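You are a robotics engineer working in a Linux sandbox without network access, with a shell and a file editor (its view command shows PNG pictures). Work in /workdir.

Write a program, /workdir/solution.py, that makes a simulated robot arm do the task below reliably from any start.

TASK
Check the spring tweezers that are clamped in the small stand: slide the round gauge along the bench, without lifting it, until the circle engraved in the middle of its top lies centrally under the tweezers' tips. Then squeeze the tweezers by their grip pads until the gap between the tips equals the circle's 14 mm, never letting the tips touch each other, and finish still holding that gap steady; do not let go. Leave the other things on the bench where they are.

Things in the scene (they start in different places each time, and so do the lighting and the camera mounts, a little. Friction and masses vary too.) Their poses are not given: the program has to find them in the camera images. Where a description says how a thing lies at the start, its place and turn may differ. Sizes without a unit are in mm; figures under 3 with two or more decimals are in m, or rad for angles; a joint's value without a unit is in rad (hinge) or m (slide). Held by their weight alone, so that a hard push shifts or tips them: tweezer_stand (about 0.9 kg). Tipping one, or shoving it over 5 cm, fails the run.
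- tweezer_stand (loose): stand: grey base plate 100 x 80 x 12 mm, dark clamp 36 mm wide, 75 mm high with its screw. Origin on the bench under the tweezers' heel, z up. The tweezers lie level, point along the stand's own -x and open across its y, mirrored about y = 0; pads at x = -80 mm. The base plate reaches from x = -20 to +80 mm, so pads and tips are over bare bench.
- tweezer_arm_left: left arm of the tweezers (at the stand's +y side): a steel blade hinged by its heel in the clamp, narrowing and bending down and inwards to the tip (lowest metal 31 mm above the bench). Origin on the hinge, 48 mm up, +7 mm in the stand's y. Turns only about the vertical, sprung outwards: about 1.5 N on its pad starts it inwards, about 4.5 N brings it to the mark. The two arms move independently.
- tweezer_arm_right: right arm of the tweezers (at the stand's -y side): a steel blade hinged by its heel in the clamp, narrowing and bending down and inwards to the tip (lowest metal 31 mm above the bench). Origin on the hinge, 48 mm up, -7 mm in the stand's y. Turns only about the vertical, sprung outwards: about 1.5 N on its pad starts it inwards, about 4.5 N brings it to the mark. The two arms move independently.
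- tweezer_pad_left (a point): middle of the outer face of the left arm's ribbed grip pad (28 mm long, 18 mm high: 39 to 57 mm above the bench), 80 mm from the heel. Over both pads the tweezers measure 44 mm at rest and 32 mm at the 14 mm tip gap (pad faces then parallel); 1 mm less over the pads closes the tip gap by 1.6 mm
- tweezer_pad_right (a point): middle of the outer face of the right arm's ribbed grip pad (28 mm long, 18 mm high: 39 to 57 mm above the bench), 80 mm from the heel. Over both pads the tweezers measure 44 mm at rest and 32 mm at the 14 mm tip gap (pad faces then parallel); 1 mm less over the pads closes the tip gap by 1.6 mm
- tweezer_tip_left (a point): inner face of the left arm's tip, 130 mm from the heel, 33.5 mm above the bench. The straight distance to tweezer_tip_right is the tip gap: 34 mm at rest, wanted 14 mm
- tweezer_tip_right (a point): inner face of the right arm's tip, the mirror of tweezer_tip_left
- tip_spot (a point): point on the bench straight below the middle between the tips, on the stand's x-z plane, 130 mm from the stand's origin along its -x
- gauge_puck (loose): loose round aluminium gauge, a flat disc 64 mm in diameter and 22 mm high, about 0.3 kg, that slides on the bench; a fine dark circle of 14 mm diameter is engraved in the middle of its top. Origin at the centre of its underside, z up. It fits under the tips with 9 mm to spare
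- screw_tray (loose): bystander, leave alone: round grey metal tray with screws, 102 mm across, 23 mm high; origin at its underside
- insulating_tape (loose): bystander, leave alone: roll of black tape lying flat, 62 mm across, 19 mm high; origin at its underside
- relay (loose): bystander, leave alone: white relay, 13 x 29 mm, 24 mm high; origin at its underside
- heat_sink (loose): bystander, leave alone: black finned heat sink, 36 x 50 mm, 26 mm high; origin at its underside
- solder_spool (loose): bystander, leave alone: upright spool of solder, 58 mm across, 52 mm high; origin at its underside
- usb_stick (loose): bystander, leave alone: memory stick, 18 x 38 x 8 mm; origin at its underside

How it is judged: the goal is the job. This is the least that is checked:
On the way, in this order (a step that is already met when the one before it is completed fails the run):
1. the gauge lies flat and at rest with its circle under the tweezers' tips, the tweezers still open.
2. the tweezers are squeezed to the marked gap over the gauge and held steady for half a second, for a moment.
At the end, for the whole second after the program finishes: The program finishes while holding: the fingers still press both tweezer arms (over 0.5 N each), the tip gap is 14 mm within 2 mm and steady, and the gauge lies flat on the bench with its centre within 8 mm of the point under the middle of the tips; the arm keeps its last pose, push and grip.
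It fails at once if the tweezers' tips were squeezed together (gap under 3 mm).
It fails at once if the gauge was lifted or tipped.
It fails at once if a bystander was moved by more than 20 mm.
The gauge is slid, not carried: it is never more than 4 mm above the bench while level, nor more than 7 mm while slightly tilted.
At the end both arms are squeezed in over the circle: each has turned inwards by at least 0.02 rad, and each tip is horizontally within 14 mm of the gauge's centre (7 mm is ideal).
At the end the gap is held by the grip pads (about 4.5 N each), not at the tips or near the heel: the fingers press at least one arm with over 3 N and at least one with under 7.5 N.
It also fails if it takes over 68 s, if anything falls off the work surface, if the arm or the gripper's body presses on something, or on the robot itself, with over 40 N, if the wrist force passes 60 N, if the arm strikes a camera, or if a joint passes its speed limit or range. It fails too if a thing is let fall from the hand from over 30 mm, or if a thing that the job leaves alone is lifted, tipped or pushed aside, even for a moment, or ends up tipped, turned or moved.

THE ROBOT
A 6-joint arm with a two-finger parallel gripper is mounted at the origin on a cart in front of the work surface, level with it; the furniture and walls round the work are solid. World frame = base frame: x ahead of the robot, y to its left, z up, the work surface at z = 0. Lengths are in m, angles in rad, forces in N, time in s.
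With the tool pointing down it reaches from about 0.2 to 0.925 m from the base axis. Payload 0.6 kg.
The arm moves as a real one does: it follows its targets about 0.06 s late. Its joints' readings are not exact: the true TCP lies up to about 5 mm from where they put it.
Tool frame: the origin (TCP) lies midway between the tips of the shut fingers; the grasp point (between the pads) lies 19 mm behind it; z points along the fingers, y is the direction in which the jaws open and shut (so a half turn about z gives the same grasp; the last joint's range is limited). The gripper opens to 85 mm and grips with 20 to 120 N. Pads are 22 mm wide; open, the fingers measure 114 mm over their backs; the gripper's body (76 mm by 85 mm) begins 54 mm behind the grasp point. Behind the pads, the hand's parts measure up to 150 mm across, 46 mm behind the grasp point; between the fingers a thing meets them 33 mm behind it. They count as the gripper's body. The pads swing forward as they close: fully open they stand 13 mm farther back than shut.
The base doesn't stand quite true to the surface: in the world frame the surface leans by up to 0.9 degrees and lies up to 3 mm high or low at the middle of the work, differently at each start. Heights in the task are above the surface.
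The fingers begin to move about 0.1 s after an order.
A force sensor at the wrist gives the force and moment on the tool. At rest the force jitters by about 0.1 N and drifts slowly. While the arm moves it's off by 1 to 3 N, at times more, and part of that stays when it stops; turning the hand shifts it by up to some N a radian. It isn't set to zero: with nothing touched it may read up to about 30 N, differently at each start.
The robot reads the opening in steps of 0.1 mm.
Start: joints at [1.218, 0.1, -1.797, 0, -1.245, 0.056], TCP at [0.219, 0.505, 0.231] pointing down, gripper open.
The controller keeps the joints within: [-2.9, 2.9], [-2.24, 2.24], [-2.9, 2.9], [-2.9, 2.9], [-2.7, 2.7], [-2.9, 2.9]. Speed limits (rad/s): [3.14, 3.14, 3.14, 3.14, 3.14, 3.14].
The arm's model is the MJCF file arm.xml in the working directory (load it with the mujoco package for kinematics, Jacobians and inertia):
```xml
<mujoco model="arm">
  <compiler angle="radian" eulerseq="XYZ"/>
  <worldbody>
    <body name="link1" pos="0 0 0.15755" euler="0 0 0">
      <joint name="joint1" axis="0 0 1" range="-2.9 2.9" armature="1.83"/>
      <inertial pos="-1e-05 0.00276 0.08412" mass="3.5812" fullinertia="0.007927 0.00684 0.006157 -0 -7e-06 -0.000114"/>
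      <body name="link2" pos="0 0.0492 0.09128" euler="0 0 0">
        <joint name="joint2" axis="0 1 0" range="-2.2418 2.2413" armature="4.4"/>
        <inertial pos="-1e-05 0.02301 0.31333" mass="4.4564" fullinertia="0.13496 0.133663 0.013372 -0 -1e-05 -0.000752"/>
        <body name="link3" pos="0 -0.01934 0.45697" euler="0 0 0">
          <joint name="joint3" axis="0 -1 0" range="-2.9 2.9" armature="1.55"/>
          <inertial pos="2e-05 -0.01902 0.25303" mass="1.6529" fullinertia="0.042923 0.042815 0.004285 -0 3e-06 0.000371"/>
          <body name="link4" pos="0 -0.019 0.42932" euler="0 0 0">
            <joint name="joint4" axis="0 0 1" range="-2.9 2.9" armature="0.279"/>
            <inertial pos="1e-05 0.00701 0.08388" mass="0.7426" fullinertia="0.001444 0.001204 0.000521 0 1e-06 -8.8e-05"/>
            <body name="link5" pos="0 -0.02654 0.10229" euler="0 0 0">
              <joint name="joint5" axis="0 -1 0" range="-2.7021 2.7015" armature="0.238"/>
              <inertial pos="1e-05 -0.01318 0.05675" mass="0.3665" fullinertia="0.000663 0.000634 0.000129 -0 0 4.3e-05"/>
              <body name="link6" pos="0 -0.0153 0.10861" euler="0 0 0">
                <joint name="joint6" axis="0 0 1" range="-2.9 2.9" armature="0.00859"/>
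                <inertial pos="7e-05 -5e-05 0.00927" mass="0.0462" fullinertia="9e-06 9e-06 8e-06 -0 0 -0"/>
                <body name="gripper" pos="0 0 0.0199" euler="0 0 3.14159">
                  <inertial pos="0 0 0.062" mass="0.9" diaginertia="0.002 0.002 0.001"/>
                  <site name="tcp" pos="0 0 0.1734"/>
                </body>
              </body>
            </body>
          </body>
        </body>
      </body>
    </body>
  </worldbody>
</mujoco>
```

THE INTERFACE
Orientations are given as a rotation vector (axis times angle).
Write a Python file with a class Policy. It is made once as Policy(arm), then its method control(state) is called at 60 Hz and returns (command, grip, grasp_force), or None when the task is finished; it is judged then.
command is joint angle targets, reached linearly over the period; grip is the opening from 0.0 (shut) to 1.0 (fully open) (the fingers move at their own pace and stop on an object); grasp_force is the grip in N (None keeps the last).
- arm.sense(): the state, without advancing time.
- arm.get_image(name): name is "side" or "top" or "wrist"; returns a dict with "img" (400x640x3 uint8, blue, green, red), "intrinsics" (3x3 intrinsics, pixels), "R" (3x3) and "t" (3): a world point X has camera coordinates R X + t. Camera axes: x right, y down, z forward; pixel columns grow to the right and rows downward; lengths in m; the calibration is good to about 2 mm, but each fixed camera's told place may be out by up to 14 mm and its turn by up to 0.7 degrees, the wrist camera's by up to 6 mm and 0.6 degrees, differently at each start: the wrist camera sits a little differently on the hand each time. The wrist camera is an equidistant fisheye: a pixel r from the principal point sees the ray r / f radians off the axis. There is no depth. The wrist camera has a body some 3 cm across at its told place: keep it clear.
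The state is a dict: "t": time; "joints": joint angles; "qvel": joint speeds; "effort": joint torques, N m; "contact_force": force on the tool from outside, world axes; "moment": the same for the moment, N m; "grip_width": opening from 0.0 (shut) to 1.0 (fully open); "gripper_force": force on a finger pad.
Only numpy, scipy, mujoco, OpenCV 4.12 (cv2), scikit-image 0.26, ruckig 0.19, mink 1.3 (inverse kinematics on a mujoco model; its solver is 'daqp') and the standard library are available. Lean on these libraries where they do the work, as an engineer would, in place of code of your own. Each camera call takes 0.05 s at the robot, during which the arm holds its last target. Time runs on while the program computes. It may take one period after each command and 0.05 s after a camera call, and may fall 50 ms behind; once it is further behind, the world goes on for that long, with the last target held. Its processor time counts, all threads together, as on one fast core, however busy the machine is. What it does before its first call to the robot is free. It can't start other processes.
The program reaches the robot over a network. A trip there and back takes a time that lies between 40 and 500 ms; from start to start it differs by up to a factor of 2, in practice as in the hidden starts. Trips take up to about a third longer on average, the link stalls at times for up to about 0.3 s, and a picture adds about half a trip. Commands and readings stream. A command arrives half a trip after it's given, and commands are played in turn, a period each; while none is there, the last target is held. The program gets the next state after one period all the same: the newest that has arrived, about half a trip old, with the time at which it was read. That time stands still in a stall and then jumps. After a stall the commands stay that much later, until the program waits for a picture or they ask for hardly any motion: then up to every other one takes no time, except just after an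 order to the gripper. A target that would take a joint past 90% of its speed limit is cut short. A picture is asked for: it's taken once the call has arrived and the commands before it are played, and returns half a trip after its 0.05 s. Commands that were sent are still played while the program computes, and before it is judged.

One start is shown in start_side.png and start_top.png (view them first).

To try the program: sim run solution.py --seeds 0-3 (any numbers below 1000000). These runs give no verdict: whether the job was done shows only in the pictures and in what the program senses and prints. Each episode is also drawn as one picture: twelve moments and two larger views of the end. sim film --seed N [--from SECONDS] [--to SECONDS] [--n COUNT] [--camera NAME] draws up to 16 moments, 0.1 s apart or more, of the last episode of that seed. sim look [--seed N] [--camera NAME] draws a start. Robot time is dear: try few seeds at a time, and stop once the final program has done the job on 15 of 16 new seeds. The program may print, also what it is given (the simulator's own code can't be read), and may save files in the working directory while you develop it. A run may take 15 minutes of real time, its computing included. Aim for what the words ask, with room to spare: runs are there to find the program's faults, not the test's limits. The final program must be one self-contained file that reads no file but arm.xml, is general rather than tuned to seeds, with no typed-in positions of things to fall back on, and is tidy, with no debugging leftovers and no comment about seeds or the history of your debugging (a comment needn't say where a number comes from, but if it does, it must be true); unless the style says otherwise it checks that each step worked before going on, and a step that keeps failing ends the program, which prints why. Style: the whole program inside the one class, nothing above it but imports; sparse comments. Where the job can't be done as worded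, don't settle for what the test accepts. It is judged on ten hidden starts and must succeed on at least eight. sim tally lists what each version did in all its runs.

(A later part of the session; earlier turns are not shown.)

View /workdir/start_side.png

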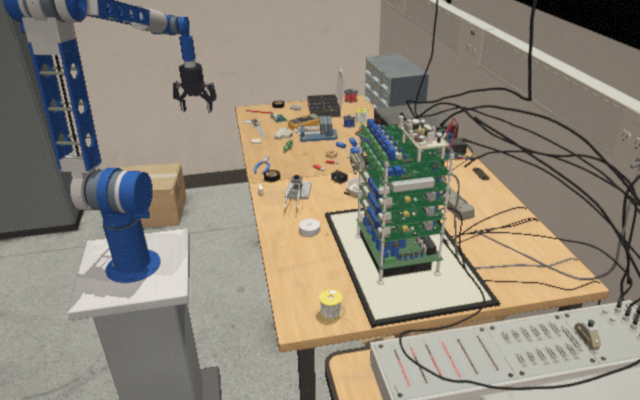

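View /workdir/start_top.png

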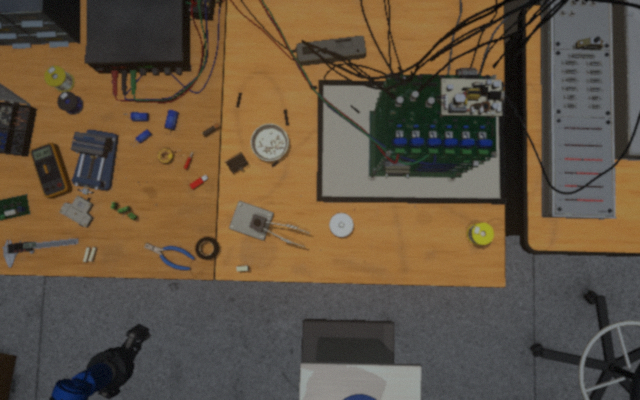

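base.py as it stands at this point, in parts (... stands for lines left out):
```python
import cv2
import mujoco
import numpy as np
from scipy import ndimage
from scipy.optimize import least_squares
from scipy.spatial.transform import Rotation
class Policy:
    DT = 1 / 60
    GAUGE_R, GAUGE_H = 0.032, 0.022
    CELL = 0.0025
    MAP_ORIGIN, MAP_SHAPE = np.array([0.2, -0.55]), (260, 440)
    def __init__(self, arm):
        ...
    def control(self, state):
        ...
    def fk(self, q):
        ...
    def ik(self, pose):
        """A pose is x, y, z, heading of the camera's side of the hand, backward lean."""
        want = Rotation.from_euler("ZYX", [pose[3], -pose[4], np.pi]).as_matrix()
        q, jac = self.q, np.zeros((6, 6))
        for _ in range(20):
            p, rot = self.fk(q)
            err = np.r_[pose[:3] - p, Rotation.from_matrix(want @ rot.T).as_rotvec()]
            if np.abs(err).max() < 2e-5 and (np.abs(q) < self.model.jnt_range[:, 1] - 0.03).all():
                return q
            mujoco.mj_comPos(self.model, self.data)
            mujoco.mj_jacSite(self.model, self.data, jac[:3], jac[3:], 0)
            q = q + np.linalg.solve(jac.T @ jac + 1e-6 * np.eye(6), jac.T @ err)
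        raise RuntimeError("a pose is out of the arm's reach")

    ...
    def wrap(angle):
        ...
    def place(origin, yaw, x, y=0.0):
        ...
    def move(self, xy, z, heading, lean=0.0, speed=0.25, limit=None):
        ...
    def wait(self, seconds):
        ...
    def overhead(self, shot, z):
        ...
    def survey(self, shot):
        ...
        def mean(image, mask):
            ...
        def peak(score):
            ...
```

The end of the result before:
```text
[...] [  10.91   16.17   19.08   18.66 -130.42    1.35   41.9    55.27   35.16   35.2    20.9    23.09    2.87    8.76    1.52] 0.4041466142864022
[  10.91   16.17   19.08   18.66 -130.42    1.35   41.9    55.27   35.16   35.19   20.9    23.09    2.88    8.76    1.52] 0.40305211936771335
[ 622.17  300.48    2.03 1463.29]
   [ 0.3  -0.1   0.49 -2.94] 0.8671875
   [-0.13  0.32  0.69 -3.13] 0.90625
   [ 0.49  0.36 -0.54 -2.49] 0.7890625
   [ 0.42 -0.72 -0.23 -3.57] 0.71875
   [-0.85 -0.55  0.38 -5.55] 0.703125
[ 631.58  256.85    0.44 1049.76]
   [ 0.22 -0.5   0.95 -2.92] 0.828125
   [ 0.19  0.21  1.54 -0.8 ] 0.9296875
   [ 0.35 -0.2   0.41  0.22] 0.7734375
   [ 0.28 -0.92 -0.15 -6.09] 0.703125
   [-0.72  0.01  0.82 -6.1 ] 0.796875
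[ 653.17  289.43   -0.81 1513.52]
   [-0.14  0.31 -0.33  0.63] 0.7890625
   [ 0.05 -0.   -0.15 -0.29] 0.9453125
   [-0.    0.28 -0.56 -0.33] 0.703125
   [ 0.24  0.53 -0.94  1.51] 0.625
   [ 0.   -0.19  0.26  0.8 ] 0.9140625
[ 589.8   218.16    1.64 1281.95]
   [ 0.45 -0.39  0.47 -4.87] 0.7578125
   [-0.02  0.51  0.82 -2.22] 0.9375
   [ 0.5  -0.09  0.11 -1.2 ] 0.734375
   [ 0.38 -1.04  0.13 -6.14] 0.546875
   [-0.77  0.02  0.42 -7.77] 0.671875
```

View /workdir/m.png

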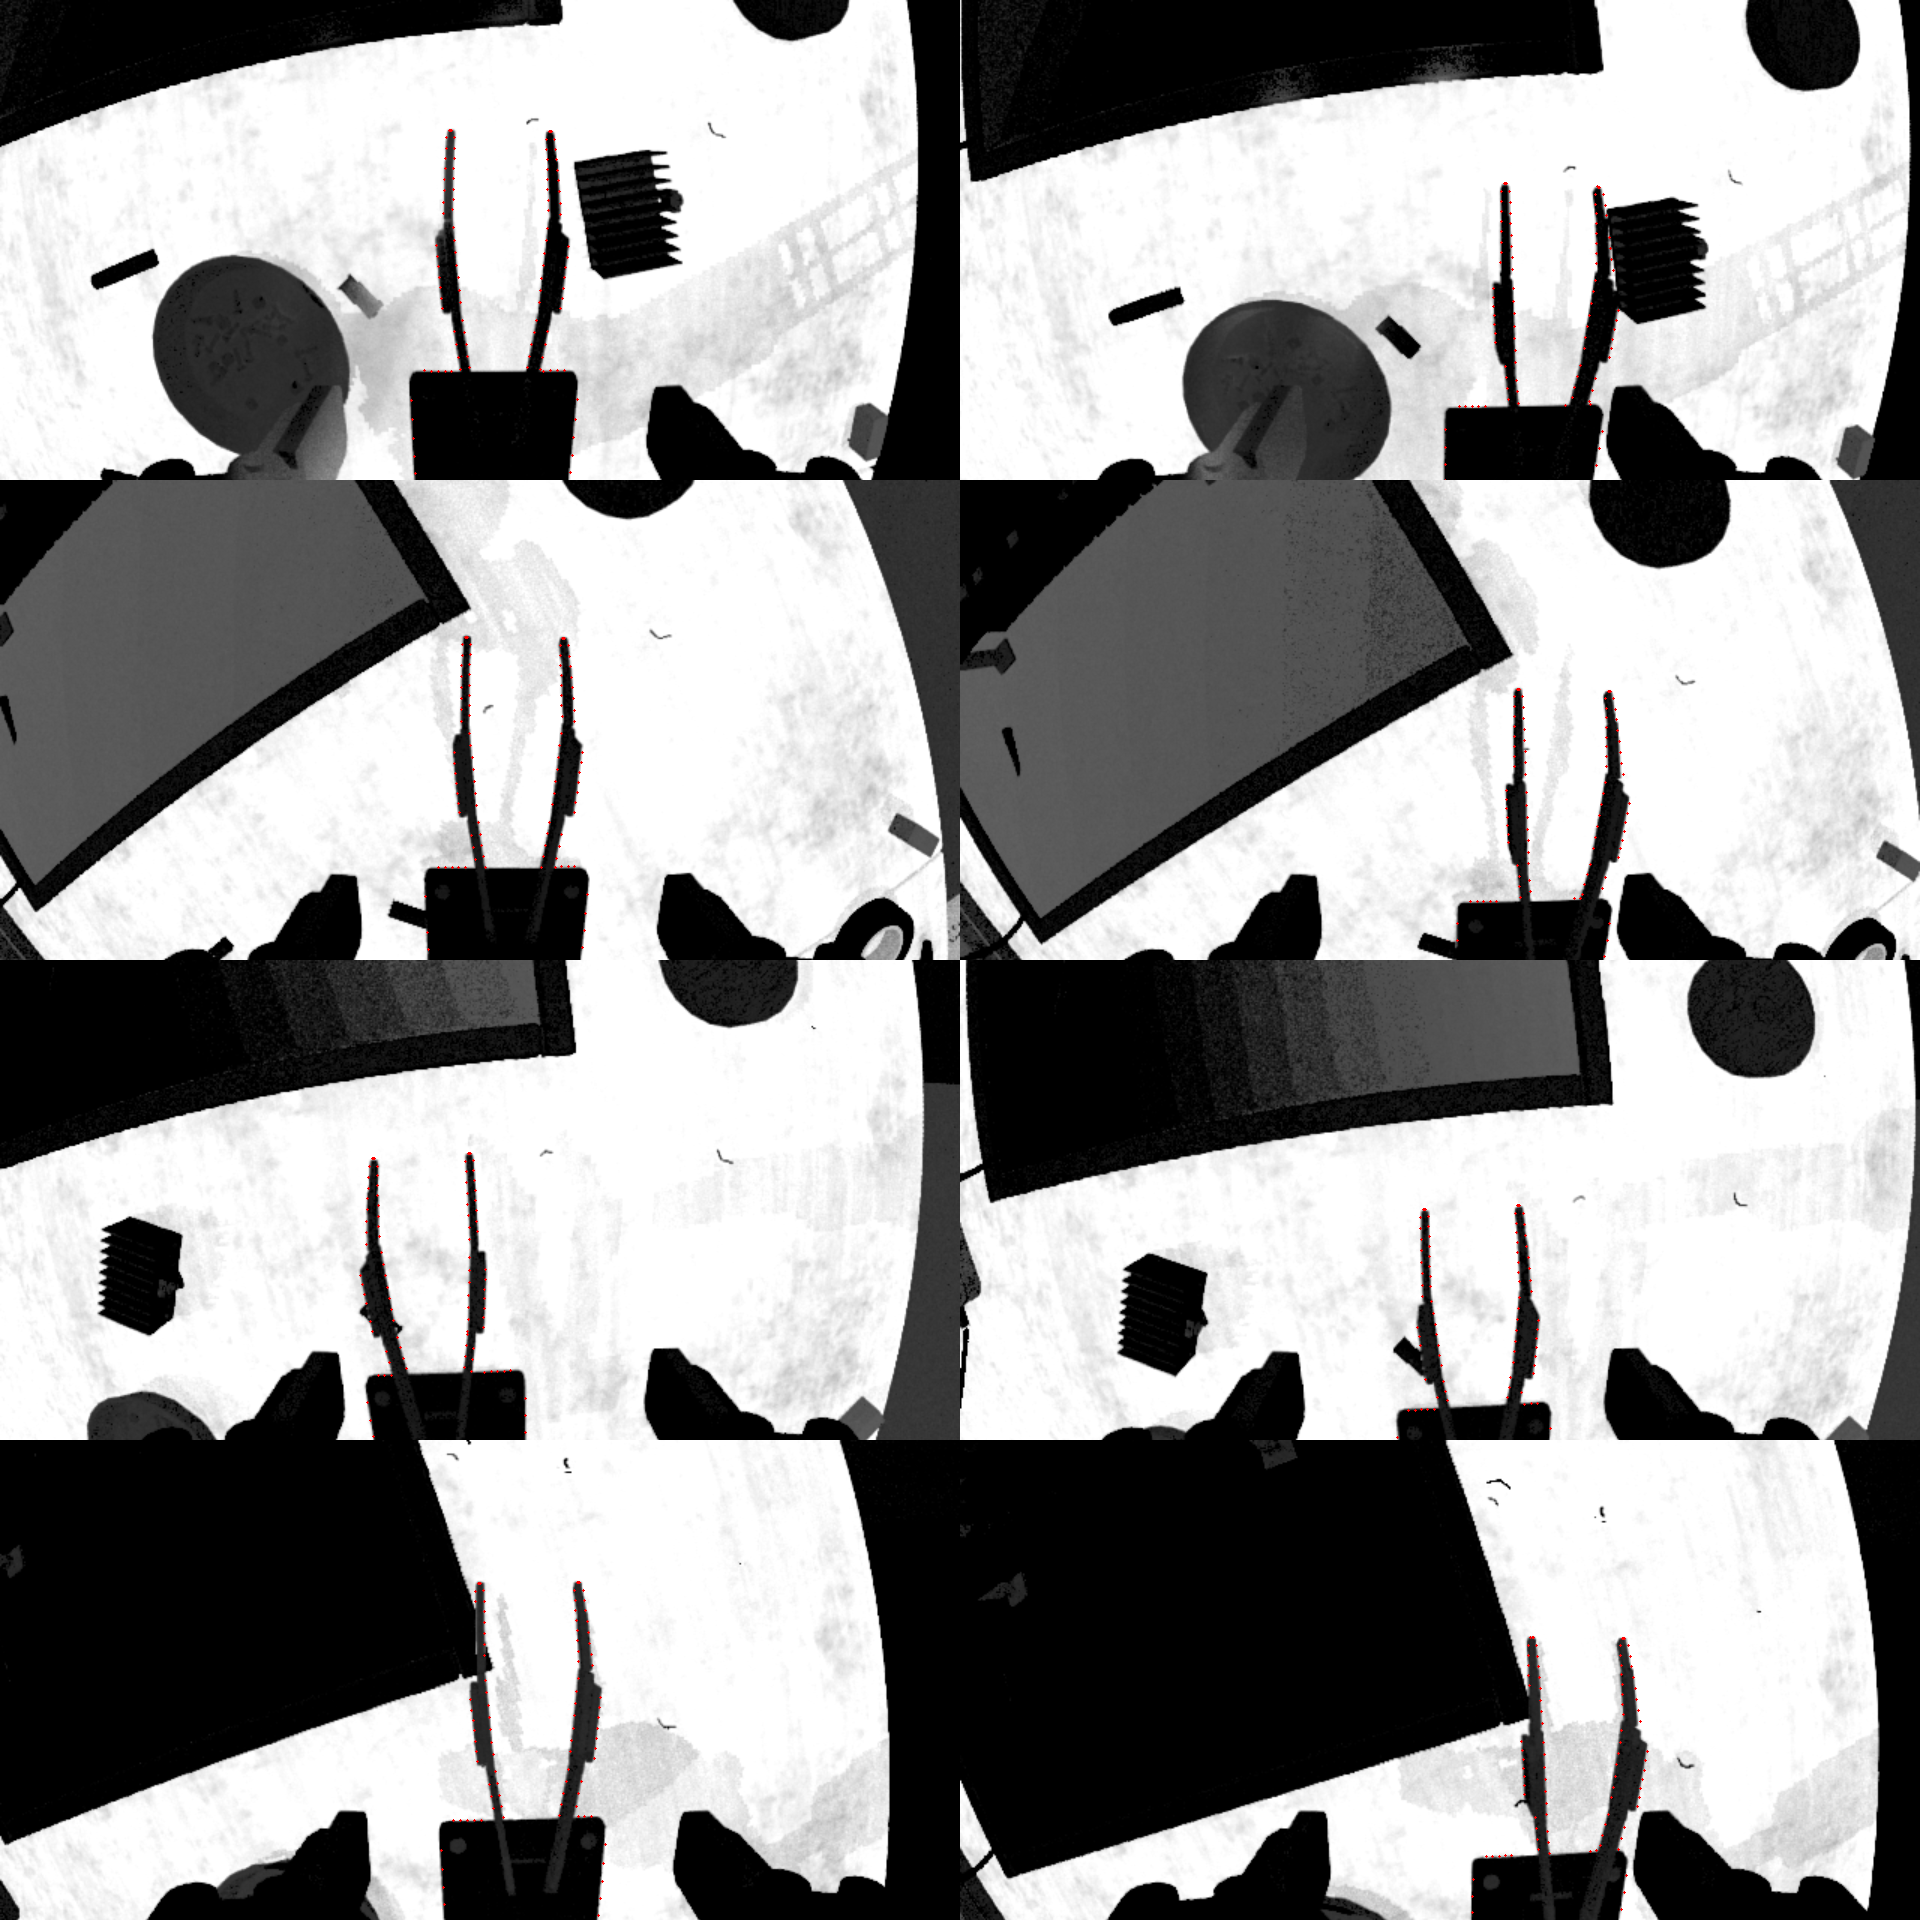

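```bash
cd /workdir; cat > solution.py <<'E'
import cv2
import mujoco
import numpy as np
from scipy import ndimage
from scipy.optimize import least_squares
from scipy.spatial.transform import Rotation


class Policy:
    """Pushes the gauge under the tips with two fingertips, then squeezes the tweezers by their pads.

    A thing's pose is x, y, z, yaw. The hand's is x, y, z, heading of its camera side, backward lean.
    An outline has rows of x, y, lowest z, highest z and the outward normal's x, y.
    """

    DT = 1 / 60
    STROKE, FINGER_HALF = 0.085, 0.011
    GAUGE_R, GAUGE_H = 0.032, 0.022
    TIP_X, PAD_X, CLAMP_X = -0.130, -0.080, 0.010
    PADS_OPEN, PADS_AT_MARK, CLAMP_WIDTH = 0.044, 0.032, 0.036
    PUSH_OPENING, PUSH_HEIGHT, STAND_OFF = 0.028, 0.007, 0.006
    TOP_CELL, TOP_CORNER, TOP_SHAPE = 0.0025, np.array([0.2, -0.55]), (260, 480)
    MAP_CELL = 0.0015

    def __init__(self, arm):
        cv2.setNumThreads(1)
        self.arm = arm
        self.model = mujoco.MjModel.from_xml_path("arm.xml")
        self.data = mujoco.MjData(self.model)
        self.state = self.q = self.pose = None
        self.opening, self.force = self.STROKE, 20.0
        self.mount_fix = np.eye(3), np.zeros(3)
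        self.stand = self.gauge = self.past_hand = self.map_corner = self.map = None
        self.steps = self.job()

    def control(self, state):
        self.state = state
        try:
            next(self.steps)
        except StopIteration:
            return None
        except RuntimeError as why:
            print("Stopped:", why)
            return None
        return self.q.copy(), self.opening / self.STROKE, self.force

    # The job

    def job(self):
        self.q = np.array(self.state["joints"])
        p, rot = self.fk(self.q)
        self.pose = np.r_[p, np.arctan2(rot[1, 0], rot[0, 0]), 0.0]
        yield from self.survey()
        route = self.plan_route(self.stand)
        if route is None:
            yield from self.ease_stand(self.plan_easing())
            route = self.plan_route(self.stand)
        for _ in range(3):
            if route is None:
                raise RuntimeError("there is no clear way to slide the gauge under the tips")
            if (yield from self.slide_gauge(route)) and (yield from self.gauge_is_centred()):
                yield from self.squeeze()
                return
            route = self.plan_route(self.stand)
        raise RuntimeError("the gauge would not slide to the spot under the tips")

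    def survey(self):
        wrist = self.arm.get_image("wrist")
        p, rot = self.fk(self.arm.sense()["joints"])
        mount = dict(wrist, R=wrist["R"] @ rot, t=wrist["R"] @ p + wrist["t"])
        self.gauge, self.stand = self.find_from_above(self.arm.get_image("top"))

        views = []
        for x, y, z in ((0.02, 0.05, 0.14), (-0.03, -0.04, 0.13), (-0.09, -0.035, 0.1), (-0.07, 0, 0.1),
                        (-0.09, 0.05, 0.1)):
            yield from self.move(self.on_stand(x, y), z, self.stand[3] + np.pi, speed=0.4)
            views.append((yield from self.look()))
        gauge, pads = self.gauge[:2], self.on_stand(self.PAD_X)
        heading, inwards = self.direction(gauge - pads), -gauge / np.linalg.norm(gauge)
        for xy, z in ((0.65 * pads + 0.35 * gauge + 0.04 * inwards, 0.14),
                      (self.place(gauge, heading, -0.06) + 0.03 * inwards, 0.1),
                      (self.place(gauge, heading, 0.015) + 0.05 * inwards, 0.13)):
            yield from self.move(xy, z, heading)
            views.append((yield from self.look()))

        self.calibrate(views, mount)
        views = [self.corrected(view) for view in views]
        turns = np.radians(np.arange(-9, 10, 1.5))
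        self.stand = self.search(views[3], self.stand_outline(), self.stand, (0.004, 0.002), turns)
        self.gauge = self.search(views[6], self.gauge_outline(), self.gauge, (0.002, 0.002), [0])
        self.measure_stand(views[:5])
        self.measure_gauge(views[6:7], height_slack=0.02)
        self.map_obstacles(views)

    def ease_stand(self, goal):
        """Makes room for the gauge where something lies across the spot under the tips."""
        before = self.stand
        yield from self.move(self.on_stand(self.CLAMP_X), before[2] + 0.11, before[3] + np.pi)
        yield from self.lower_astride(self.CLAMP_X, 0.04, self.CLAMP_WIDTH + 0.024)
        self.force = 40.0
        yield from self.set_opening(self.CLAMP_WIDTH - 0.01, 0.05)
        if abs(self.state["grip_width"] * self.STROKE - self.CLAMP_WIDTH) > 0.005:
            raise RuntimeError("the fingers did not close on the stand's clamp")
        clamp = self.place(goal, goal[3], self.CLAMP_X)
        moved = yield from self.move(clamp, self.pose[2], goal[3] + np.pi, seconds=1.2, limit=30)
        self.force = 20.0
        yield from self.set_opening(self.CLAMP_WIDTH + 0.024, 0.08)
        if not moved:
            raise RuntimeError("the stand would not slide")
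        yield from self.move(clamp, goal[2] + 0.1, goal[3] + np.pi)
        self.stand = goal
        yield from self.move(self.on_stand(self.PAD_X), goal[2] + 0.09, goal[3] + np.pi)
        self.measure_stand([(yield from self.look())])
        print(f"No room for the gauge under the tips: eased the stand by "
              f"{1000 * np.linalg.norm((self.stand - before)[:2]):.0f} mm and "
              f"{np.degrees(abs(self.stand[3] - before[3])):.0f} degrees.")

    def slide_gauge(self, route):
        start, tip = self.gauge.copy(), self.on_stand(self.TIP_X)

        def behind(xy, gap, heading, lean, lift=0.0):
            gone, left = np.linalg.norm(xy - start[:2]), np.linalg.norm(xy - tip) + 0.05
            bench = (start[2] * left + self.stand[2] * gone) / (gone + left)
            back = np.sqrt(self.GAUGE_R ** 2 - self.PUSH_OPENING ** 2 / 4) + self.FINGER_HALF * np.cos(lean) + gap
            z = bench + self.PUSH_HEIGHT + self.FINGER_HALF * np.sin(lean) + lift
            return self.place(xy, heading, -back), z, heading, lean

        self.opening = self.PUSH_OPENING
        for leg, goal in enumerate(route):
            last = leg == len(route) - 1
            here = self.gauge[:2]
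            heading = self.direction(goal - here)
            # Leaning back keeps the knuckles off the blades when coming in from the side.
            lean = 0.26 if last and abs(self.wrap(heading - self.stand[3])) > 0.6 else 0.05
            if leg == 0:
                yield from self.move(*behind(here, self.STAND_OFF, heading, lean, lift=0.085))
                if not (yield from self.move(*behind(here, self.STAND_OFF, heading, lean), speed=0.1, limit=12)):
                    raise RuntimeError("the fingers met something on the way down behind the gauge")
            else:
                turn = self.wrap(heading - self.pose[3])
                for angle in heading - np.linspace(turn, 0, int(abs(turn) / 0.5) + 2)[1:]:
                    yield from self.move(*behind(here, self.STAND_OFF, angle, lean))

            gap = 0.008 if last else 0.0
            for speed in (0.09, 0.02, 0.02):
                free = yield from self.move(*behind(goal, gap, heading, lean), speed=speed, limit=15)
                self.gauge[:2] = goal + self.pose[:2] - behind(goal, 0, heading, lean)[0]
                self.gauge[2] = self.pose[2] - self.PUSH_HEIGHT - self.FINGER_HALF * np.sin(lean)
                self.measure_gauge([(yield from self.look())], height_slack=0.005)
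                short, aside = self.local(self.gauge, heading, goal)
                if not free or not last or short < 0.0007:
                    break
                gap -= short
            arrived = free and np.hypot(short, aside) < 0.005
            yield from self.move(self.place(self.pose, heading, -self.STAND_OFF), self.pose[2], heading, lean)
            if not arrived:
                break
        yield from self.move(self.place(self.pose, heading, -0.01), self.pose[2] + 0.085, heading, lean)
        return np.linalg.norm(self.gauge[:2] - route[-1]) < 0.005

    def gauge_is_centred(self):
        self.opening = self.PADS_OPEN + 0.018
        yield from self.move(self.on_stand(self.PAD_X), self.stand[2] + 0.075, self.stand[3] + np.pi)
        view = yield from self.look()
        self.measure_stand([view])
        self.measure_gauge([view], height_slack=0.005)
        miss = np.linalg.norm(self.gauge[:2] - self.on_stand(self.TIP_X))
        print(f"The gauge lies {1000 * miss:.1f} mm from the spot under the tips.")
        return miss < 0.005

    def squeeze(self):
        yield from self.lower_astride(self.PAD_X, 0.034, self.PADS_OPEN + 0.018)
        yield from self.set_opening(self.PADS_OPEN + 0.008, 0.05)
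        yield from self.set_opening(self.PADS_AT_MARK, 0.01)
        yield from self.wait(1.5)
        yield from self.look()

    # Motion

    def fk(self, q):
        self.data.qpos[:] = q
        mujoco.mj_kinematics(self.model, self.data)
        return self.data.site_xpos[0].copy(), self.data.site_xmat[0].reshape(3, 3).copy()

    def ik(self, pose):
        want = Rotation.from_euler("ZYX", [pose[3], -pose[4], np.pi]).as_matrix()
        q, jac = self.q, np.zeros((6, 6))
        for _ in range(20):
            p, rot = self.fk(q)
            err = np.r_[pose[:3] - p, Rotation.from_matrix(want @ rot.T).as_rotvec()]
            if abs(err).max() < 2e-5 and (abs(q) < self.model.jnt_range[:, 1] - 0.03).all():
                return q
            mujoco.mj_comPos(self.model, self.data)
            mujoco.mj_jacSite(self.model, self.data, jac[:3], jac[3:], 0)
            q = q + np.linalg.solve(jac.T @ jac + 1e-6 * np.eye(6), jac.T @ err)
        raise RuntimeError("a pose is out of the arm's reach")

    def move(self, xy, z, heading, lean=0.0, speed=0.25, seconds=0.25, limit=np.inf):
        """Moves in a line; gives up and returns False if the wrist force changes by more than the limit."""
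        bearing = self.direction(xy)
        start, rest = self.pose, np.array(self.state["contact_force"])
        step = np.r_[xy, z, bearing + self.wrap(heading - bearing), lean] - start
        dist, turn = np.linalg.norm(step[:3]), abs(step[3:]).max()
        n = int(max(1.5 * dist / speed, 2.4 * np.sqrt(dist), 0.8 * turn, 1.1 * np.sqrt(turn), seconds) / self.DT)
        for s in np.arange(1, n + 1) / n:
            self.pose = start + step * s * s * (3 - 2 * s)
            self.q = self.ik(self.pose)
            yield
            if np.linalg.norm(self.state["contact_force"] - rest) > limit:
                return False
        return True

    def lower_astride(self, x, height, opening):
        yield from self.set_opening(opening, 0.1)
        xy, heading = self.on_stand(x), self.stand[3] + np.pi
        yield from self.move(xy, self.pose[2], heading)
        if not (yield from self.move(xy, self.stand[2] + height, heading, speed=0.07, limit=10)):
            raise RuntimeError("the fingers met something on the way down astride the tweezers")

    def set_opening(self, width, speed):
        for self.opening in np.linspace(self.opening, width, int(abs(width - self.opening) / speed / self.DT) + 2):
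            yield
        yield from self.wait(0.4)

    def wait(self, seconds):
        until = self.state["t"] + seconds
        for _ in range(int(seconds / self.DT)):
            yield
        while self.state["t"] < until:
            yield

    def look(self):
        yield from self.wait(0.25)
        view = self.corrected(self.arm.get_image("wrist"))
        return dict(view, wood=self.bare_wood(view["img"]))

    # Geometry

    @staticmethod
    def wrap(angle):
        return (angle + np.pi) % (2 * np.pi) - np.pi

    @staticmethod
    def direction(xy):
        return np.arctan2(xy[..., 1], xy[..., 0])

    @staticmethod
    def place(origin, yaw, x, y=0.0):
        c, s = np.cos(yaw), np.sin(yaw)
        return np.stack([origin[..., 0] + c * x - s * y, origin[..., 1] + s * x + c * y], -1)

    @staticmethod
    def local(origin, yaw, xy):
        x, y, c, s = xy[..., 0] - origin[0], xy[..., 1] - origin[1], np.cos(yaw), np.sin(yaw)
        return c * x + s * y, c * y - s * x

    def posed(self, pose, pts):
        xy = self.place(pose, pose[..., 3], pts[..., 0], pts[..., 1])
        return np.concatenate([xy, (pts[..., 2] + pose[..., 2])[..., None]], -1)

    def on_stand(self, x, y=0.0):
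        return self.place(self.stand, self.stand[3], x, y)

    def box_distance(self, stand, xy, front=-0.02, back=0.08, half_width=0.04):
        """Distance to a box along the stand's axis, by default its base plate."""
        x, y = self.local(stand, stand[3], xy)
        return np.hypot(x - np.clip(x, front, back), y - np.clip(y, -half_width, half_width))

    # Planning

    def room(self, xy):
        return self.sample(self.map, (xy - self.map_corner)[..., ::-1] / self.MAP_CELL, 0.0)

    def route_costs(self, paths, stand, least):
        legs = np.diff(paths, axis=1)
        length, heading = np.linalg.norm(legs, axis=2), self.direction(legs)
        count = len(paths)

        def hand_room(xy, yaw, back, side, radius):
            discs = self.place(xy[..., None, :], yaw[..., None], -back, np.array([-side, side]))
            tweezers = self.box_distance(stand, discs, self.TIP_X, 0.0, 0.022)
            return np.minimum.reduce([self.room(discs), self.box_distance(stand, discs), tweezers]).min(-1) - radius

        def tight(room):
            return np.clip(1 - room / 0.015, 0, 3) ** 2

        along = paths[:, :-1, None] + legs[:, :, None] * np.sin(np.linspace(0, np.pi / 2, 30))[:, None]
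        gauge = np.minimum(self.room(along), self.box_distance(stand, along)) - self.GAUGE_R
        fingers = hand_room(along, heading[..., None], 0.041, 0.012, 0.015)
        turn = self.wrap(np.diff(heading, axis=1, prepend=heading[:, :1]))
        swing = heading[..., None] - turn[..., None] * np.linspace(0, 1, 5)
        turning = hand_room(paths[:, :-1, None], swing, 0.041 + self.STAND_OFF, 0.012, 0.015).min(2)
        knuckles = hand_room(paths[:, :-1, None], swing, 0.045 + self.STAND_OFF, 0.028, 0.02).min(2)

        cost = length * (1 + 10 * (tight(gauge) + tight(fingers)).mean(2)) + 0.06 + 0.04 * abs(turn)
        cost += 0.3 * tight(turning) + 0.1 * tight(knuckles)
        ok = (gauge.min(2) > least) & (fingers.min(2) > 0.002) & (turning > 0.002)
        ok &= abs(self.wrap(heading - self.direction(paths[:, :-1]))) < 2.3
        if legs.shape[1] > 1:
            ok &= length > 0.025
        return np.where(ok, cost, np.inf).reshape(count, -1).sum(1)

    def plan_route(self, stand):
        """The gauge's waypoints for up to three straight pushes, or None if there is no room."""
        start, goal = self.gauge[:2], self.place(stand, stand[3], self.TIP_X)
        give = np.clip(self.GAUGE_R + 0.003 - self.room(goal[None])[0], 0, 0.0015)
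        near = self.place(goal, np.linspace(0, 2 * np.pi, 24), give)
        goal, spare = near[self.room(near).argmax()], self.room(near).max() - self.GAUGE_R
        if spare < 0.0015:
            return None
        rng = np.random.default_rng(0)
        best, route = np.inf, None
        for corners, count in ((0, 1), (1, 1500), (2, 2500)):
            via = rng.uniform(np.minimum(start, goal) - 0.07, np.maximum(start, goal) + 0.07, (count, corners, 2))
            paths = np.concatenate([np.tile(start, (count, 1, 1)), via, np.tile(goal, (count, 1, 1))], 1)
            costs = self.route_costs(paths, stand, min(spare - 0.001, 0.003))
            if costs.min() < best:
                best, route = costs.min(), paths[costs.argmin(), 1:]
        return route

    def plan_easing(self):
        """The least move of the stand that lets the gauge reach the spot under the tips."""
        shifts = np.arange(-0.024, 0.025, 0.003)
        x, y, turn = (g.ravel() for g in np.meshgrid(shifts, shifts, np.radians(np.arange(-20, 21))))
        poses = (self.stand + np.c_[x, y, 0 * x, turn])[np.hypot(x, y) < 0.025]
        x, y = (g.ravel() for g in np.meshgrid(np.linspace(-0.02, 0.08, 11), np.linspace(-0.04, 0.04, 9)))
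        plate, plates = self.on_stand(x, y), self.place(poses[:, None], poses[:, 3:], x, y)
        travel = np.linalg.norm(plates - plate, axis=2).max(1)
        clear = (self.room(plates) >= np.minimum(self.room(plate), 0.012)).all(1)
        clear &= abs(self.wrap(poses[:, 3] + np.pi - self.direction(poses))) < 2.8
        spare = self.room(self.place(poses, poses[:, 3], self.TIP_X)) - self.GAUGE_R
        for wanted in (0.006, 0.012, 0.02):
            costs = np.where(clear & (spare > wanted), travel, np.inf)
            if np.isfinite(costs.min()) and self.plan_route(poses[costs.argmin()]) is not None:
                return poses[costs.argmin()]
        raise RuntimeError("other things leave the gauge no room under the tips")

    # Vision

    def find_from_above(self, shot):
        xy = self.TOP_CORNER + np.dstack(np.indices(self.TOP_SHAPE)) * self.TOP_CELL
        uv = (np.insert(xy, 2, 0.017, axis=2) @ shot["R"].T + shot["t"]) @ shot["intrinsics"].T
        uv = (uv[..., :2] / uv[..., 2:]).astype(np.float32)
        img = cv2.remap(cv2.GaussianBlur(shot["img"], (0, 0), 0.6), uv, None, cv2.INTER_LINEAR).astype(np.float32)
        b, g, r = cv2.split(img)
        warmth = (r - b) / (r + b + 20)
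        sure = (warmth > 0.22) & (g > 0.5 * r) & (g < 0.88 * r)
        wood = np.clip(warmth / np.median(warmth[sure]), 0, 1)
        light = img.mean(2) / np.median(img.mean(2)[sure])
        grey = np.clip((0.28 - np.ptp(img, axis=2) / (img.max(2) + img.min(2) + 20)) / 0.14, 0, 1)
        window = (np.dstack(np.indices((81, 81))) - 40) * self.TOP_CELL

        def mean(image, mask):
            return cv2.filter2D(image, -1, (mask / mask.sum()).astype(np.float32))

        def peak(score, yaw):
            at = np.unravel_index(score.argmax(), score.shape)
            return score[at], np.r_[self.TOP_CORNER + np.array(at) * self.TOP_CELL, 0, yaw]

        radius = np.linalg.norm(window, axis=2)
        gauge = peak(mean(grey * light.clip(0, 1), radius < 0.03) * mean(wood, abs(radius - 0.039) < 0.005), 0)
        plate, dark = grey * np.clip((light - 0.25) / 0.25, 0, 1), grey * np.clip((0.9 - light) / 0.4, 0, 1)
        stands = []
        for yaw in np.radians(np.arange(-180, 180, 6)):
            x, y = self.local((0, 0), yaw, window)
            out, clamp = np.maximum(abs(x - 0.03) - 0.05, abs(y) - 0.04), np.maximum(abs(x - 0.012), abs(y))
            score = mean(plate, (out < -0.002) & (clamp > 0.024)) * mean(wood, abs(out - 0.007) < 0.005)
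            stands.append(peak(score * (0.5 + 0.5 * mean(dark, clamp < 0.016)), yaw))
        stand = max(stands, key=lambda match: match[0])
        if min(gauge[0], stand[0]) < 0.45:
            raise RuntimeError("the top camera does not show both the gauge and the stand")
        return gauge[1], stand[1]

    def calibrate(self, views, mount):
        """Corrects the wrist camera's mount by where the open fingertips show against the bench."""
        orange = np.sort([view["img"][..., 2].astype(np.float32) - view["img"][..., 0] for view in views], 0)[-2]
        hand = dict(mount, wood=np.clip(orange / np.median(orange[:len(orange) // 2]), 0, 1))
        outline = self.mirrored([((11, 43, -13, -13), (11, 49, -13, -13), 6),
                                 ((-9, 42.5, -13, -13), (9, 42.5, -13, -13), 10)])
        pose = self.search(hand, outline, np.zeros(4), (0.001, 0.001), [0], span=0.012)
        pose, share = self.fit([hand], outline, pose, [0.02, 0.02, 0.02, 0.02], (10, 5, 3))
        if share < 0.7:
            raise RuntimeError("the wrist camera does not show the fingertips clearly")
        turn = mount["R"] @ Rotation.from_euler("z", pose[3]).as_matrix() @ mount["R"].T
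        self.mount_fix = turn, mount["R"] @ pose[:3] + mount["t"] - turn @ mount["t"]
        self.past_hand = cv2.erode((hand["wood"] > 0.5).astype(np.uint8), np.ones((5, 5))) > 0

    def corrected(self, view):
        turn, shift = self.mount_fix
        return dict(view, R=turn @ view["R"], t=turn @ view["t"] + shift)

    def measure_stand(self, views):
        self.stand, share = self.fit(views, self.stand_outline(), self.stand, [0.05, 0.05, 0.02, 0.5], (8, 4, 2.5))
        if share < 0.3:
            raise RuntimeError("the wrist camera does not show the tweezers where expected")

    def measure_gauge(self, views, height_slack):
        slack = [0.05, 0.05, height_slack, 1e-5]
        self.gauge, share = self.fit(views, self.gauge_outline(), self.gauge, slack, (16, 6, 2.5))
        if share < 0.4:
            raise RuntimeError("the wrist camera does not show the gauge where expected")

    def map_obstacles(self, views):
        """Maps the distance to the nearest place that the views do not show to be bare bench."""
        self.map_corner = np.minimum(self.gauge, self.stand)[:2] - 0.15
        shape = ((abs(self.gauge - self.stand)[:2] + 0.3) / self.MAP_CELL).astype(int)
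        xy = self.map_corner + np.dstack(np.indices(shape)) * self.MAP_CELL
        taken = np.zeros(shape, bool)
        for height in (0.0, self.GAUGE_H):
            pts = np.insert(xy, 2, self.stand[2] + height, axis=2)
            votes = 0
            for view in views:
                vote = (np.where(view["wood"] > 0.65, 4, -1) * self.past_hand).astype(np.float32)
                votes = votes + cv2.remap(vote, self.project(view, pts).astype(np.float32), None, cv2.INTER_NEAREST)
            taken |= votes <= 0
        taken &= np.linalg.norm(xy - self.gauge[:2], axis=2) > self.GAUGE_R + 0.008
        taken &= self.box_distance(self.stand, xy) > 0.005
        # Seams, clippings and the blades overhead are thinner than any bystander.
        disc = cv2.getStructuringElement(cv2.MORPH_ELLIPSE, (9, 9))
        taken &= ndimage.binary_dilation(ndimage.binary_opening(taken, disc[1:-1, 1:-1]), iterations=3)
        self.map = (ndimage.distance_transform_edt(~taken) - 0.5) * self.MAP_CELL

    @staticmethod
    def bare_wood(img):
        """1 on wood, lit or shaded, and near 0 on anything else."""
        b, g, r = cv2.split(cv2.GaussianBlur(img.astype(np.float32), (0, 0), 0.5))
        warmth, hue = (r - b) / (r + b + 20), (g - b) / np.maximum(r - b, 1)
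        sure = (warmth > 0.22) & (abs(hue - 0.6) < 0.25)
        if sure.mean() < 0.02:
            raise RuntimeError("the wrist camera does not show the bench")
        wood = np.clip(warmth / np.median(warmth[sure]), 0, 1)
        wood *= np.clip((0.33 - abs(hue - np.median(hue[sure]))) / 0.1, 0, 1)
        return wood * np.clip((r / np.median(r[sure]) - 0.2) / 0.12, 0, 1)

    @staticmethod
    def project(view, pts):
        cam, k = pts @ view["R"].T + view["t"], view["intrinsics"]
        off = np.maximum(np.hypot(cam[..., :1], cam[..., 1:2]), 1e-9)
        return cam[..., :2] * (k[0, 0] * np.arctan2(off, cam[..., 2:]) / off) + k[:2, 2]

    @staticmethod
    def sample(image, uv, outside=np.nan):
        return ndimage.map_coordinates(image, [uv[..., 1], uv[..., 0]], order=1, cval=outside)

    @staticmethod
    def mirrored(sides):
        """An outline from one half's sides: anticlockwise, in mm, each with its number of points."""
        rows = []
        for a, b, count in sides:
            a, b = np.array(a) / 1000, np.array(b) / 1000
            normal = np.array([b[1] - a[1], a[0] - b[0]]) / np.linalg.norm(b[:2] - a[:2])
            rows += [np.r_[a + (b - a) * (i + 0.75) / (count + 0.5), normal] for i in range(count)]
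        return np.vstack([rows, np.array(rows) * [1, -1, 1, 1, 1, -1]])

    def stand_outline(self):
        blade = [((-25, 12.3, 42, 55), (-62, 17.5, 42, 55), 7), ((-65, 20.9, 39, 57), (-93, 23.1, 39, 57), 7),
                 ((-98, 20.4, 42, 55), (-130.4, 20.2, 35, 35), 8), ((-130.4, 19.4, 35, 35), (-130.4, 18, 35, 35), 3),
                 ((-130.4, 17.1, 35, 35), (-98, 17.7, 42, 55), 8), ((-98, 17.7, 42, 55), (-62, 14.8, 42, 55), 7),
                 ((-62, 14.8, 42, 55), (-25, 9.6, 42, 55), 7)]
        plate = [((80, 0, 3, 9), (80, 36, 3, 9), 4), ((75, 40, 3, 9), (-15, 40, 3, 9), 8),
                 ((-20, 36, 3, 9), (-20, 18, 3, 9), 5)]
        return self.mirrored(blade + plate)

    def gauge_outline(self):
        a = np.linspace(0, 2 * np.pi, 67, endpoint=False)
        normal = np.c_[np.cos(a), np.sin(a)]
        return np.c_[(self.GAUGE_R - 0.0004) * normal, 0 * a, 0 * a + self.GAUGE_H, normal]

    def search(self, view, outline, pose, steps, turns, span=0.045):
        x, y, turn = (g.ravel() for g in np.meshgrid(*(np.arange(-span, span, s) for s in steps), turns))
        poses = np.c_[self.place(pose, pose[3], x, y), 0 * x + pose[2], pose[3] + turn]
        wood = cv2.GaussianBlur(view["wood"], (0, 0), 1.2)
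        score = 0
        for out in (-0.0015, 0.004):
            pts = np.c_[outline[:, :2] + out * outline[:, 4:], outline[:, 2:4].mean(1)][::3]
            score = score + np.sign(out) * self.sample(wood, self.project(view, self.posed(poses[:, None], pts)))
        return poses[np.nansum(score, 1).argmax()]

    def edges(self, view, outline, pose, reach):
        """Pairs silhouette points with the step up to wood found within reach pixels of each."""
        low, high = outline[:, [0, 1, 2]], outline[:, [0, 1, 3]]
        out = 1e-4 * np.insert(outline[:, 4:], 2, 0, axis=1)
        uv_low, uv, outward, along = (
            self.project(view, self.posed(pose, p)) for p in (low, high, high + out, high + np.cross([0, 0, 1], out)))
        normal = (along - uv)[:, ::-1] * [1, -1]
        normal *= (np.sign((normal * (outward - uv)).sum(1)) / np.linalg.norm(normal, axis=1))[:, None]
        use_low = (((uv_low - uv) * normal).sum(1) > 0)[:, None]
        pts, uv = np.where(use_low, low, high), np.where(use_low, uv_low, uv)
        offsets = np.arange(-reach - 1.5, reach + 1.6, 0.25)
        profile = self.sample(view["wood"], uv[:, None] + offsets[:, None] * normal[:, None])
        rise = np.nan_to_num(profile[:, 12:] - profile[:, :-12])
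        at = (rise * (1 - 0.3 * abs(offsets[6:-6]) / reach)).argmax(1)
        window = at[:, None] + np.arange(12)
        slope = np.take_along_axis(np.nan_to_num(np.diff(profile)), window, 1).clip(1e-6)
        shift = (slope * (offsets[window] + 0.125)).sum(1) / slope.sum(1)
        seen = rise[np.arange(len(at)), at] > 0.35
        return pts[seen], (uv + shift[:, None] * normal)[seen], normal[seen]

    def fit(self, views, outline, prior, slack, reaches):
        """The pose that fits the silhouette best, and the share of the outline that matches."""
        def errors(p, found):
            misses = [((self.project(view, self.posed(p, pts)) - uv) * normal).sum(1)
                      for view, (pts, uv, normal) in zip(views, found)]
            return np.concatenate(misses + [(p - prior) / slack])

        pose = prior
        for reach in reaches:
            pairs = [self.edges(view, outline, pose, reach) for view in views]
            result = least_squares(errors, pose, args=(pairs,), loss="cauchy", f_scale=reach / 3,
                                   x_scale=[1e-3, 1e-3, 1e-3, 1e-2])
            pose = result.x
        return pose, (abs(result.fun[:-4]) < 1.5).sum() / (len(outline) * len(views))
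E
cat > t_plan.py <<'E'
from solution import *
import pickle,glob,time
np.set_printoptions(precision=1,suppress=True,linewidth=170)
def draw(P,route,st):
    im=np.full((330,560,3),90,np.uint8);m=cv2.cvtColor(((P.map>0)*255).astype(np.uint8),8)[:330,:560];im[:m.shape[0],:m.shape[1]]=m
    px=lambda p:tuple(np.round((p[:2]-P.map_corner)[::-1]/P.MAP_CELL).astype(int))
    for s,c in((P.stand,(255,0,0)),(st,(0,160,0))):
        cv2.polylines(im,[np.array([px(P.place(s,s[3],x,y)) for x,y in((-.13,.018),(-.02,.01),(-.02,.04),(.08,.04),(.08,-.04),(-.02,-.04),(-.02,-.01),(-.13,-.018))])],False,c)
    pts=[P.gauge[:2]]+list(route)
    cv2.polylines(im,[np.array([px(p) for p in pts])],False,(0,0,255))
    for p in pts:cv2.circle(im,px(p),21,(0,0,255))
    return im[::-1,::-1]
if __name__=='__main__':
  out=[];cl=[]
  for f in sorted(glob.glob('d/p3*')):
    P=Policy(None)
    l=pickle.load(open(f,'rb'));V=l['v'];s=V[0];p,R=P.fk(s['st']['joints']);mount=dict(intrinsics=s['intrinsics'],R=s['R']@R,t=s['R']@p+s['t'])
    V=V[1:]
    for v in V:v['wood']=P.bare_wood(v['img'])
    P.gauge,P.stand=P.find_from_above(l['top']);P.calibrate(V,mount);V=[P.corrected(v) for v in V]
    P.stand=P.search(V[0],P.stand_outline(),P.stand,(0.004,0.002),np.radians(np.arange(-9,9.1,1.5)));P.gauge=P.search(V[6],P.gauge_outline(),P.gauge,(.002,.002),[0])
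    P.measure_stand(V[:5]);P.measure_gauge(V[6:7],.02);t=time.time();P.map_obstacles(V);t1=time.time()
    print(f,P.stand*1e3,P.gauge*1e3,P.room(P.on_stand(P.TIP_X)[None])*1e3,[(P.fit([v],P.stand_outline(),P.stand,[.05,.05,.02,.5],(3,))[0]-P.stand)*1e3 for v in V[:5]])
    st=P.stand;r=P.plan_route(st)
    if r is None: st=P.plan_easing();print('ease',(st-P.stand)*1e3);r=P.plan_route(st)
    print(r*1e3,t1-t,time.time()-t1);out.append(cv2.resize(draw(P,r,st),None,fx=1.5,fy=1.5))
    for v in (V[1],V[4]):
      im=cv2.resize(v['img'],None,fx=2,fy=2);c=P.project(v,P.posed(P.stand,np.array([[.01,0,.075],[-.008,.018,.062],[-.008,-.018,.062],[.028,.018,.062],[.028,-.018,.062]])))*2
      for q in c:cv2.circle(im,tuple(q.astype(int)),2,(0,0,255),-1)
      cl.append(cv2.getRectSubPix(im,(210,210),tuple(c[0])))
  cv2.imwrite('m.png',np.vstack([np.hstack(out[:2]),np.hstack(out[2:]),np.hstack(cl)]))
E
python3 t_plan.py
```

View /workdir/m.png

```text
d/p3_19.pk [ 621.9  300.4    1.9 1468.2] [458.6  96.3  -0.8  -0. ] [36.3] [array([ 0.2, -0. ,  0.6, -0.7]), array([ 0. ,  0. ,  0.8, -1.1]), array([ 0.2,  0.2, -0.4, -0.4]), array([ 0.2, -0.3, -0.1, -0.9]), array([-0.3, -0.2,  0.2, -2.8])]
Traceback (most recent call last):
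  File "/workdir/t_plan.py", line 25, in <module>
    if r is None: st=P.plan_easing();print('ease',(st-P.stand)*1e3);r=P.plan_route(st)
                     ~~~~~~~~~~~~~^^
  File "/workdir/solution.py", line 336, in plan_easing
    raise RuntimeError("other things leave the gauge no room under the tips")
RuntimeError: other things leave the gauge no room under the tips
```

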